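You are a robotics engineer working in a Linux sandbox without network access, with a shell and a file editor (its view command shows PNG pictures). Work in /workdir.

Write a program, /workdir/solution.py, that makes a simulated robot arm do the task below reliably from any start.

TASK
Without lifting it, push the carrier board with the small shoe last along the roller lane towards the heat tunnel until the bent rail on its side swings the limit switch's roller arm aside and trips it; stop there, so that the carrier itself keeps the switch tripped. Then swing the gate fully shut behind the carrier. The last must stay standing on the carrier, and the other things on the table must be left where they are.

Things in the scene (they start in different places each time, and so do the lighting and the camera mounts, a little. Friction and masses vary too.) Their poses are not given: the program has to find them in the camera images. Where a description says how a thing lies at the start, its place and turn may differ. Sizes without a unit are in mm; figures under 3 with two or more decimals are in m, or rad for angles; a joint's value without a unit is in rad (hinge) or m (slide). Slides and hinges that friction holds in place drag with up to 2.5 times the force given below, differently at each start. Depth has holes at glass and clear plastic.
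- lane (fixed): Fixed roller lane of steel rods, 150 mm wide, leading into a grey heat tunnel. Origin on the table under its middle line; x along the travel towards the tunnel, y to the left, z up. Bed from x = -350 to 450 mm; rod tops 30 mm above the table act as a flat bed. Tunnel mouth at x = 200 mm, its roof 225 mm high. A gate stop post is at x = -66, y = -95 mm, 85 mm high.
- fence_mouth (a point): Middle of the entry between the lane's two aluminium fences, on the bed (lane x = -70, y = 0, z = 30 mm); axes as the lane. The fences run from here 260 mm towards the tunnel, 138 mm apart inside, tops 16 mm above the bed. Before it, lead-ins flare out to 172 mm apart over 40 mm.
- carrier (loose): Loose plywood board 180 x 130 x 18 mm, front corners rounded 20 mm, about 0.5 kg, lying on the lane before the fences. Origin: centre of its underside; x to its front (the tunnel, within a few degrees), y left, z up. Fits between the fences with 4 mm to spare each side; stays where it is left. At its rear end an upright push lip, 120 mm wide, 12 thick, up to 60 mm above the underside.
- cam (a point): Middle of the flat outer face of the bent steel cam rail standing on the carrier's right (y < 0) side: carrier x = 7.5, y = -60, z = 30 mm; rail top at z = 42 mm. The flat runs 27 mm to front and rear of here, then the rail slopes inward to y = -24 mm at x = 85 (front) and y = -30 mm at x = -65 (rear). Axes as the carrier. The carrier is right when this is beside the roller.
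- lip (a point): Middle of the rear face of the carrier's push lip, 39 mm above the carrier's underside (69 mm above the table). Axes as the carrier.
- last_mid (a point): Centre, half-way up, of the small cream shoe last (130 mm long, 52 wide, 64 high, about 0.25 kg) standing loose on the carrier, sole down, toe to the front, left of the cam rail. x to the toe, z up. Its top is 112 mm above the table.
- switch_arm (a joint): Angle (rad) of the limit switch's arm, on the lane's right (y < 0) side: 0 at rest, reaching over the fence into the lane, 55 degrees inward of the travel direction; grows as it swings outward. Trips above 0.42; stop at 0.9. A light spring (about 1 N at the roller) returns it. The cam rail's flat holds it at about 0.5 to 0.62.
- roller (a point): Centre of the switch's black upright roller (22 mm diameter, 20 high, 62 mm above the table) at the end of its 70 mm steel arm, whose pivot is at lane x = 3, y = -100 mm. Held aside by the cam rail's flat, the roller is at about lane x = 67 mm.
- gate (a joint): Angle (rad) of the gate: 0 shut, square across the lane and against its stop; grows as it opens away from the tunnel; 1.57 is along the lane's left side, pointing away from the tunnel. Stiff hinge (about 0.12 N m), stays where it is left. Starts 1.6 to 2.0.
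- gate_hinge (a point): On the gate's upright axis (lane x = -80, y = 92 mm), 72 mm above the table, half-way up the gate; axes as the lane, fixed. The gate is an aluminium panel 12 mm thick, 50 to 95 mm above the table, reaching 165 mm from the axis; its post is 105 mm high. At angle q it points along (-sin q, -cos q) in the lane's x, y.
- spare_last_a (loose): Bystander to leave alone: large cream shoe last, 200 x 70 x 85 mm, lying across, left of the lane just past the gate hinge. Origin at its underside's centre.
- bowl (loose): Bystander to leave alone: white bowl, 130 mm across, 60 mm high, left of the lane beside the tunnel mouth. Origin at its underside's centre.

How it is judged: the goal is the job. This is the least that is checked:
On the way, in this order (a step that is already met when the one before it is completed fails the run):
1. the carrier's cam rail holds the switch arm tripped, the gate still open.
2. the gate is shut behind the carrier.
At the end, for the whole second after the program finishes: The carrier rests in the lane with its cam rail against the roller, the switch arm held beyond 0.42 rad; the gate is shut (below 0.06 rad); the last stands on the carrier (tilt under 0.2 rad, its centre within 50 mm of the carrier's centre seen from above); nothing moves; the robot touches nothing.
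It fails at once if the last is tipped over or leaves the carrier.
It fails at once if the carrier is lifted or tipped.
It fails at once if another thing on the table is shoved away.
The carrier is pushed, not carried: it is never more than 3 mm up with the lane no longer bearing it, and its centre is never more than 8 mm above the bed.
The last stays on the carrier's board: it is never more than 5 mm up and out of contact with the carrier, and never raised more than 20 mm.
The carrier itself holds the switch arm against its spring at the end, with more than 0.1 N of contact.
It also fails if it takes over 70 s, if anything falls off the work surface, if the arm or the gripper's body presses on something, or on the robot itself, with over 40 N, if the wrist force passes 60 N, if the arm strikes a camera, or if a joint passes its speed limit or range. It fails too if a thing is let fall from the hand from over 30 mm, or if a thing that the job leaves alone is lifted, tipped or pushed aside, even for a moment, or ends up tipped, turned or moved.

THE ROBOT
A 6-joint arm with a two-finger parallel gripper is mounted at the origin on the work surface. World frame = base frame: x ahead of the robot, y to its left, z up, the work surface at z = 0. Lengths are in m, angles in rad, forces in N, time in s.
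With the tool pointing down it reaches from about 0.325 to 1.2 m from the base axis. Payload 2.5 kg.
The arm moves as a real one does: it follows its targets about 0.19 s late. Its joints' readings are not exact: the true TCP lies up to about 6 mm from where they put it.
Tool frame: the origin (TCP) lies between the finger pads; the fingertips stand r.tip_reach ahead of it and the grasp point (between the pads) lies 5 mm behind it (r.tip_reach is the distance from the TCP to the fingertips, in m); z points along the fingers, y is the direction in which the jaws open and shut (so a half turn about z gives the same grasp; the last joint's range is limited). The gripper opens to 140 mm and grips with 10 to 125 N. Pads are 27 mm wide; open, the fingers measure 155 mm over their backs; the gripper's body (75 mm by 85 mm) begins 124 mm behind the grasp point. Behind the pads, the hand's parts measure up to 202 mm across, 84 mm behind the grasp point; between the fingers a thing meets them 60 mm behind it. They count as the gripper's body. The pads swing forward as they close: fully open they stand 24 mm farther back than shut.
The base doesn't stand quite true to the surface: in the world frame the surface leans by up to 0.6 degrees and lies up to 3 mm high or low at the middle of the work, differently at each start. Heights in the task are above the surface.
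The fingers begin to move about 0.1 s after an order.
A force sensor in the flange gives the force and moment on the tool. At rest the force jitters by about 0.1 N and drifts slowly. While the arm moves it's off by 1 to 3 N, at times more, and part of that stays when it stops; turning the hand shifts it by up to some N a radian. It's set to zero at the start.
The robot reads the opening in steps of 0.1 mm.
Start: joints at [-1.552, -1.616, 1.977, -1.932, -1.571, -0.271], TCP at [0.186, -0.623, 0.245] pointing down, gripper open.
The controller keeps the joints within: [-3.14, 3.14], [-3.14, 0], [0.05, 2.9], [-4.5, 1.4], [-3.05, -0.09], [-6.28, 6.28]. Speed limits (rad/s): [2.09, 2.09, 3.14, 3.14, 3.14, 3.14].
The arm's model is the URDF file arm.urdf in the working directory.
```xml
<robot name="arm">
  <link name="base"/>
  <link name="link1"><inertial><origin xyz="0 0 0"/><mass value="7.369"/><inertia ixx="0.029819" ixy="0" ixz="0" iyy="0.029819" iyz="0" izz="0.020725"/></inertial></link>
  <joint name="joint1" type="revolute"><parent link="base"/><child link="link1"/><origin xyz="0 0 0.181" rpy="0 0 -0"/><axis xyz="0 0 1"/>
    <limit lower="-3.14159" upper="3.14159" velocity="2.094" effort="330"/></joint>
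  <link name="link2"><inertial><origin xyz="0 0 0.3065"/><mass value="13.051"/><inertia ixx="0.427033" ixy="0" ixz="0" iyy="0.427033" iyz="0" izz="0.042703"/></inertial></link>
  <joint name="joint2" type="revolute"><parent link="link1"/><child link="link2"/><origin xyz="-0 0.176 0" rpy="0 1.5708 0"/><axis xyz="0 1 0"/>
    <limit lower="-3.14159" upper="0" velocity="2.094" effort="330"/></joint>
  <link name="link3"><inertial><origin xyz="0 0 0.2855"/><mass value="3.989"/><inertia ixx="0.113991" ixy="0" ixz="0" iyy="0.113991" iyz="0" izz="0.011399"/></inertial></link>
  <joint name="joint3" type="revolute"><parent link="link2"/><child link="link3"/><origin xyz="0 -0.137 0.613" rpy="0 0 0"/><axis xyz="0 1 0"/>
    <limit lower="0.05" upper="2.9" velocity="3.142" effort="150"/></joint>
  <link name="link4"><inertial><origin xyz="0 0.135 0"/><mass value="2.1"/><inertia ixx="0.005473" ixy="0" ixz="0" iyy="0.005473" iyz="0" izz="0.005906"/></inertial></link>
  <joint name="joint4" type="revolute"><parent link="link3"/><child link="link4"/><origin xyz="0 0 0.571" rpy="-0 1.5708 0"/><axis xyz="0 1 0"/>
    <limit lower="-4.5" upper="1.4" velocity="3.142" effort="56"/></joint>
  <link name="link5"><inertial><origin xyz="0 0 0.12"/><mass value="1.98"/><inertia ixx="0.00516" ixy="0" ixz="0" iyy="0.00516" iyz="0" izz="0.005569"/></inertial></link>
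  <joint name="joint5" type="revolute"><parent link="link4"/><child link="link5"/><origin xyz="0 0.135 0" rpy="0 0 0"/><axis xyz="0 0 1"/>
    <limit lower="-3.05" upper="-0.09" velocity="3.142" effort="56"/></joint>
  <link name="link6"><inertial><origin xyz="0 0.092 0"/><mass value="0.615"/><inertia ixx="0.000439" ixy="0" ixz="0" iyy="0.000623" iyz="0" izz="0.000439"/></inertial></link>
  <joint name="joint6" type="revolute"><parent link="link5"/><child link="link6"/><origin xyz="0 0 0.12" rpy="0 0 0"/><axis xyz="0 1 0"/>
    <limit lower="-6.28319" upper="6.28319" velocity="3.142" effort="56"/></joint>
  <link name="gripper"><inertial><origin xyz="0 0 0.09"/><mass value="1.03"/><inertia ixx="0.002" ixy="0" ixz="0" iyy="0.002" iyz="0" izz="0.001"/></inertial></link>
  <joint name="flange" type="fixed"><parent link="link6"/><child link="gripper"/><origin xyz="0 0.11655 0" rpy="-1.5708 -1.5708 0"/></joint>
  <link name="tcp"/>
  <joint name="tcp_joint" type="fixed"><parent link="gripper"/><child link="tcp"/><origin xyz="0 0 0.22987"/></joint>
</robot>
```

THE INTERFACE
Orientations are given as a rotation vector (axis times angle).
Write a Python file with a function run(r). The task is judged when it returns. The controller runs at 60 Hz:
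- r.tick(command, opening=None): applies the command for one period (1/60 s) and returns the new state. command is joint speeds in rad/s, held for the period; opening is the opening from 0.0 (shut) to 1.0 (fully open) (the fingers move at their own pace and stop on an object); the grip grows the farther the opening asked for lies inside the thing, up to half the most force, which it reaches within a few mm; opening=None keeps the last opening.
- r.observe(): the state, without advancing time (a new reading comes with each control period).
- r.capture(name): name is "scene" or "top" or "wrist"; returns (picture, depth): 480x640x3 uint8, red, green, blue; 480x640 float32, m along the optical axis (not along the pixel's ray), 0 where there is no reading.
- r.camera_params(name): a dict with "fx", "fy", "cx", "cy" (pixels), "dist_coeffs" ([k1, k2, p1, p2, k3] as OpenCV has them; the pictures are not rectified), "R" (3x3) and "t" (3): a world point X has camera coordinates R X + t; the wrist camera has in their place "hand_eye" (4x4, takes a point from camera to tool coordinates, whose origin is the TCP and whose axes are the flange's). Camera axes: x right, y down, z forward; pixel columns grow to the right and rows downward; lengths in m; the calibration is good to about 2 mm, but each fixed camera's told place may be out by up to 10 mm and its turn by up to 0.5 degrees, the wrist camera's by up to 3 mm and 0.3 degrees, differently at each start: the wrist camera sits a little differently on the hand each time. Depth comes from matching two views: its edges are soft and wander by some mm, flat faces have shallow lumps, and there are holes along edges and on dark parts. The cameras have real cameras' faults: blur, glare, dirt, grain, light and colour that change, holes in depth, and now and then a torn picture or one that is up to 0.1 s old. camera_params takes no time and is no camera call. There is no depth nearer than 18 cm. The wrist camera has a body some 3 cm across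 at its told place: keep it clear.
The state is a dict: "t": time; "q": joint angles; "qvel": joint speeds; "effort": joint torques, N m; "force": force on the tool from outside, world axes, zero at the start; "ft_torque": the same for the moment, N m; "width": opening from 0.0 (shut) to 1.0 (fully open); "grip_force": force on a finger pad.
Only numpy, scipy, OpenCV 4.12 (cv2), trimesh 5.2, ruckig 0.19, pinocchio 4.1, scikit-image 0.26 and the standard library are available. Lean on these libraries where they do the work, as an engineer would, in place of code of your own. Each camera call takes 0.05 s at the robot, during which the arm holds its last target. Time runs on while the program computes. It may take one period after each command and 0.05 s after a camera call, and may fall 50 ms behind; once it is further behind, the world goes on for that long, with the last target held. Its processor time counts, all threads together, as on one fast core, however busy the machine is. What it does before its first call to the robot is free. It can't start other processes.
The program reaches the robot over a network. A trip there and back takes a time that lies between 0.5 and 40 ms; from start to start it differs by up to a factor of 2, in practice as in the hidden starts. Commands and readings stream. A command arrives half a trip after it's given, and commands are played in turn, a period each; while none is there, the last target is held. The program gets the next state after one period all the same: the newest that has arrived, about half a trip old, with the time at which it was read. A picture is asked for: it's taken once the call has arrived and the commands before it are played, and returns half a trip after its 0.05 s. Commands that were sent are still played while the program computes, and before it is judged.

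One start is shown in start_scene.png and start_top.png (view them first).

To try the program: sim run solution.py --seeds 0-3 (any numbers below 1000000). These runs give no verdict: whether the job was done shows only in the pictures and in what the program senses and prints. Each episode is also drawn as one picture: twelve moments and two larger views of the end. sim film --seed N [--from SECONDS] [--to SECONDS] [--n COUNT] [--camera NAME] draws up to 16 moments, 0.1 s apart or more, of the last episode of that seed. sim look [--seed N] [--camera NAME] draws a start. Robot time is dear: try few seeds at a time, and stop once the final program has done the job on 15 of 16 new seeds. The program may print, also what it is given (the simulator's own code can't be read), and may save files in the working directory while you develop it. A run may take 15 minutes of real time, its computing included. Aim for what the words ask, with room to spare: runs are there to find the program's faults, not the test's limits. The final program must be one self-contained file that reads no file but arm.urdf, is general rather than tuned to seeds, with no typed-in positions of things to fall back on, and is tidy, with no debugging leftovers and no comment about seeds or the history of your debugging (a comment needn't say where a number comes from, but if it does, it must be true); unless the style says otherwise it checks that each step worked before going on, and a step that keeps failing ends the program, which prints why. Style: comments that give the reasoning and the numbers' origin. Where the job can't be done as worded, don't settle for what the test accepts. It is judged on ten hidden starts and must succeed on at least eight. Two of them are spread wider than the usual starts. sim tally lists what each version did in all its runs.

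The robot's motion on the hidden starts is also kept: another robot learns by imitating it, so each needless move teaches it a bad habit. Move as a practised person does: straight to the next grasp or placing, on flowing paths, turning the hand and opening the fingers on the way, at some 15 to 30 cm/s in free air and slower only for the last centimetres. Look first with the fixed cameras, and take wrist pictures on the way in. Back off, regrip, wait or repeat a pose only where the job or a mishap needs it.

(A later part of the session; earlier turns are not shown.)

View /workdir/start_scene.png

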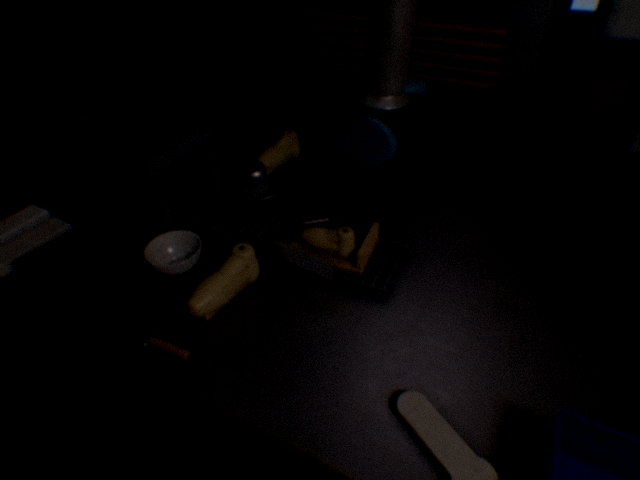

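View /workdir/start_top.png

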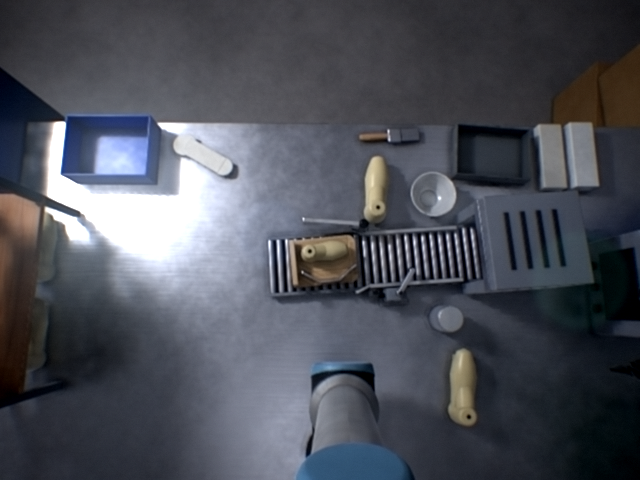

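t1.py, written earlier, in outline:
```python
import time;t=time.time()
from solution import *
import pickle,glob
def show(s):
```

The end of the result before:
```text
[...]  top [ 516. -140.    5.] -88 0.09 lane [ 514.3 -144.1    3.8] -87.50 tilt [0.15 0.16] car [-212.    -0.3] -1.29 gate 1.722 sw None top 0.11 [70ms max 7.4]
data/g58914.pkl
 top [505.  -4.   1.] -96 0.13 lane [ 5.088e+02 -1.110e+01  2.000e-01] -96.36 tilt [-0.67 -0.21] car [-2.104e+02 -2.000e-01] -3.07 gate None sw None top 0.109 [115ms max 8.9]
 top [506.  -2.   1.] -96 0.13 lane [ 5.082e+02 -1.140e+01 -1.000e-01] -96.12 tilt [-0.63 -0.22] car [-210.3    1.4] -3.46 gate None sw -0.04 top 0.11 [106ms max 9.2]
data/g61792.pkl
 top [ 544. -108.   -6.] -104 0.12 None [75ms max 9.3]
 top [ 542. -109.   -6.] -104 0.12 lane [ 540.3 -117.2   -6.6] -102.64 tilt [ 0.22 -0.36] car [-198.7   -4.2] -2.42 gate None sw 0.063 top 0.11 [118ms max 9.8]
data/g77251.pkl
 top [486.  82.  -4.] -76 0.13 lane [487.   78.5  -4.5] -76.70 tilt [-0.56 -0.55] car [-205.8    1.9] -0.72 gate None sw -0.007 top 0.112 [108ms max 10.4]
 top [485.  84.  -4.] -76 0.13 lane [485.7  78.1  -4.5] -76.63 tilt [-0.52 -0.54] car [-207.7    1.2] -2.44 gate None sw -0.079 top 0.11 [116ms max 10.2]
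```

```bash
cd /workdir; cat > t2.py <<'E'
from t1 import *
import sys
d=pickle.load(open('data/e77251.pkl','rb'));wc=Camera(d['wrist_p'],1,1.5*MM)
L=planar(.4932,.0643,0,np.radians(-78.1))
T,ims=d['w'][0];v=View(wc,ims[0][1],T@d['wrist_p']['hand_eye']);L=finish(fit_lane(v,L,.01));print(np.degrees(yaw_of(L)))
S=5
def plot(P,a,b,ra,rb,solidslice):
    im=np.zeros((int((rb[1]-rb[0])*S),int((ra[1]-ra[0])*S),3),'u1')
    A,B=np.meshgrid(ra[0]+np.arange(im.shape[1])/S,rb[1]-np.arange(im.shape[0])/S)
    Q=np.zeros(A.shape+(3,))+np.array(solidslice)*MM;Q[...,a]=A*MM;Q[...,b]=B*MM
    im[LANE.distance(Q)<0]=(90,40,0)
    i=((rb[1]-P[:,b]*1e3)*S).astype(int);j=((P[:,a]*1e3-ra[0])*S).astype(int);k=(i>=0)&(j>=0)&(i<im.shape[0])&(j<im.shape[1])
    im[i[k],j[k]]=(0,255,255);return im
rows=[]
for k,xs in [(0,(100,130)),(0,(-10,15)),(2,(-200,-170)),(3,(-330,-300)),(2,(-86,-66))]:
    T,ims=d['w'][k];P=local(L,View(wc,ims[0][1],T@d['wrist_p']['hand_eye']).points)
    P=P[(P[:,0]>xs[0]*MM)&(P[:,0]<xs[1]*MM)]
    rows.append(plot(P,1,2,(-150,150),(-10,110 if k==2 else 85 if xs[0]==-10 else 55),(np.mean(xs),0,0)))
cv2.imwrite('a.png',np.vstack(rows))
E
python t2.py
```

View /workdir/a.png

```text
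import 1.5760412216186523
-78.1854216809829
```

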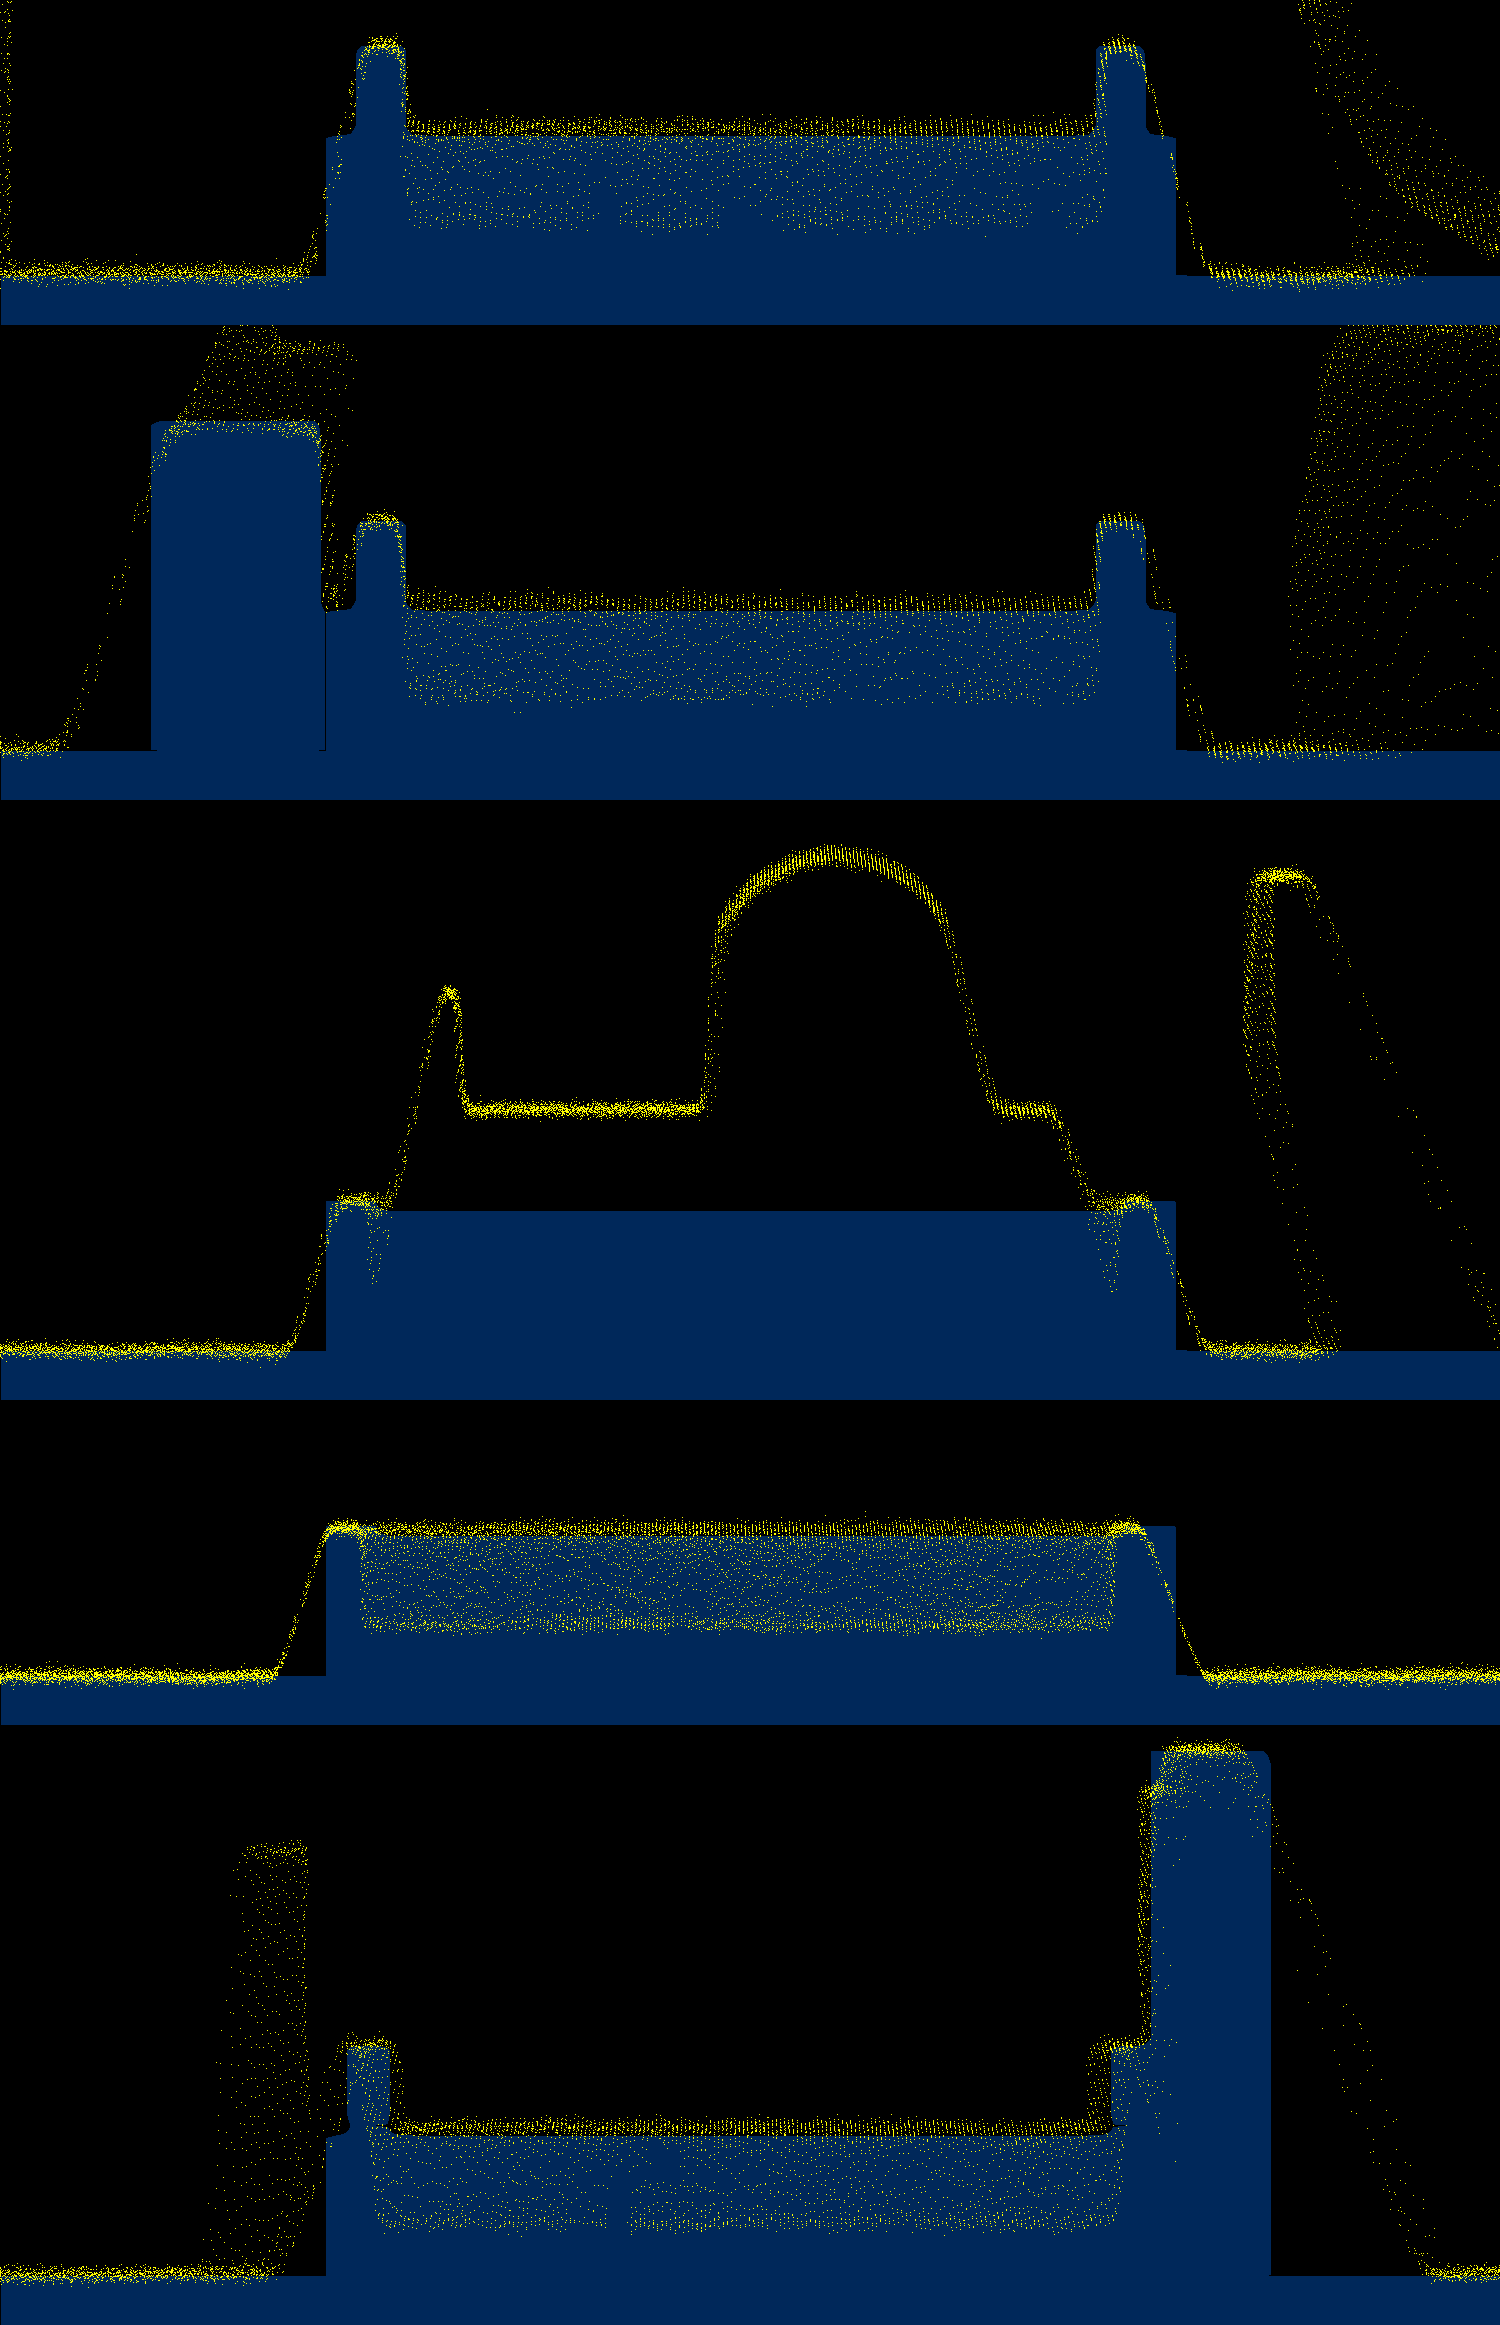

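```bash
cd /workdir; cat > t3.py <<'E'
from t1 import *
d=pickle.load(open('data/e77251.pkl','rb'));wc=Camera(d['wrist_p'],1,1.5*MM)
L=planar(.4932,.0643,0,np.radians(-78.1))
T,ims=d['w'][0];v=View(wc,ims[0][1],T@d['wrist_p']['hand_eye']);L=finish(fit_lane(v,L,.01))
S=5;rows=[]
for k in (0,2):
    T,ims=d['w'][k];dep=ims[0][1];P=local(L,View(wc,dep,T@d['wrist_p']['hand_eye']).points)
    g=np.hypot(cv2.Sobel(dep,-1,1,0),cv2.Sobel(dep,-1,0,1))/8*433/np.maximum(dep,.01);g=g[dep>0]
    im=np.zeros((240*S//1,380*S,3),'u1')
    col=cv2.applyColorMap(np.clip(P[:,2]/.12*255,0,255).astype('u1')[:,None],cv2.COLORMAP_TURBO)[:,0]
    for n in np.argsort(P[:,2]):
        if P[n,2]>.025 and g[n]<2.5: cv2.circle(im,(int((P[n,0]*1e3+300)*S),int((115-P[n,1]*1e3)*S)),2,col[n].tolist(),-1)
    for x in range(-300,80,20):cv2.line(im,((x+300)*S,0),((x+300)*S,2000),(128,128,128),1);cv2.putText(im,str(x),((x+300)*S+2,12),0,.45,(255,255,255))
    for y in range(-120,115,20):cv2.line(im,(0,(115-y)*S),(2000,(115-y)*S),(128,128,128),1);cv2.putText(im,str(y),(2,(115-y)*S-2),0,.45,(255,255,255))
    rows.append(im)
    if k==0:
        for nm,c,r in [('arm',(25,-70),3),('roller',(43,-43),5),('cap',(3,-100),3),('box',(-20,-105),5),('stop',(-66,-95),3)]:
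            print(nm,np.median(P[np.hypot(*(P[:,:2]*1e3-c).T)<r,2]))
cv2.imwrite('a.png',rows[0]);cv2.imwrite('b.png',rows[1])
E
python t3.py
```

View /workdir/a.png

View /workdir/b.png

```text
import 2.014951705932617
arm 0.07981546853307199
roller 0.08031263267901353
cap 0.08714149174323146
box 0.06409898513000097
stop 0.08523880098811022
```

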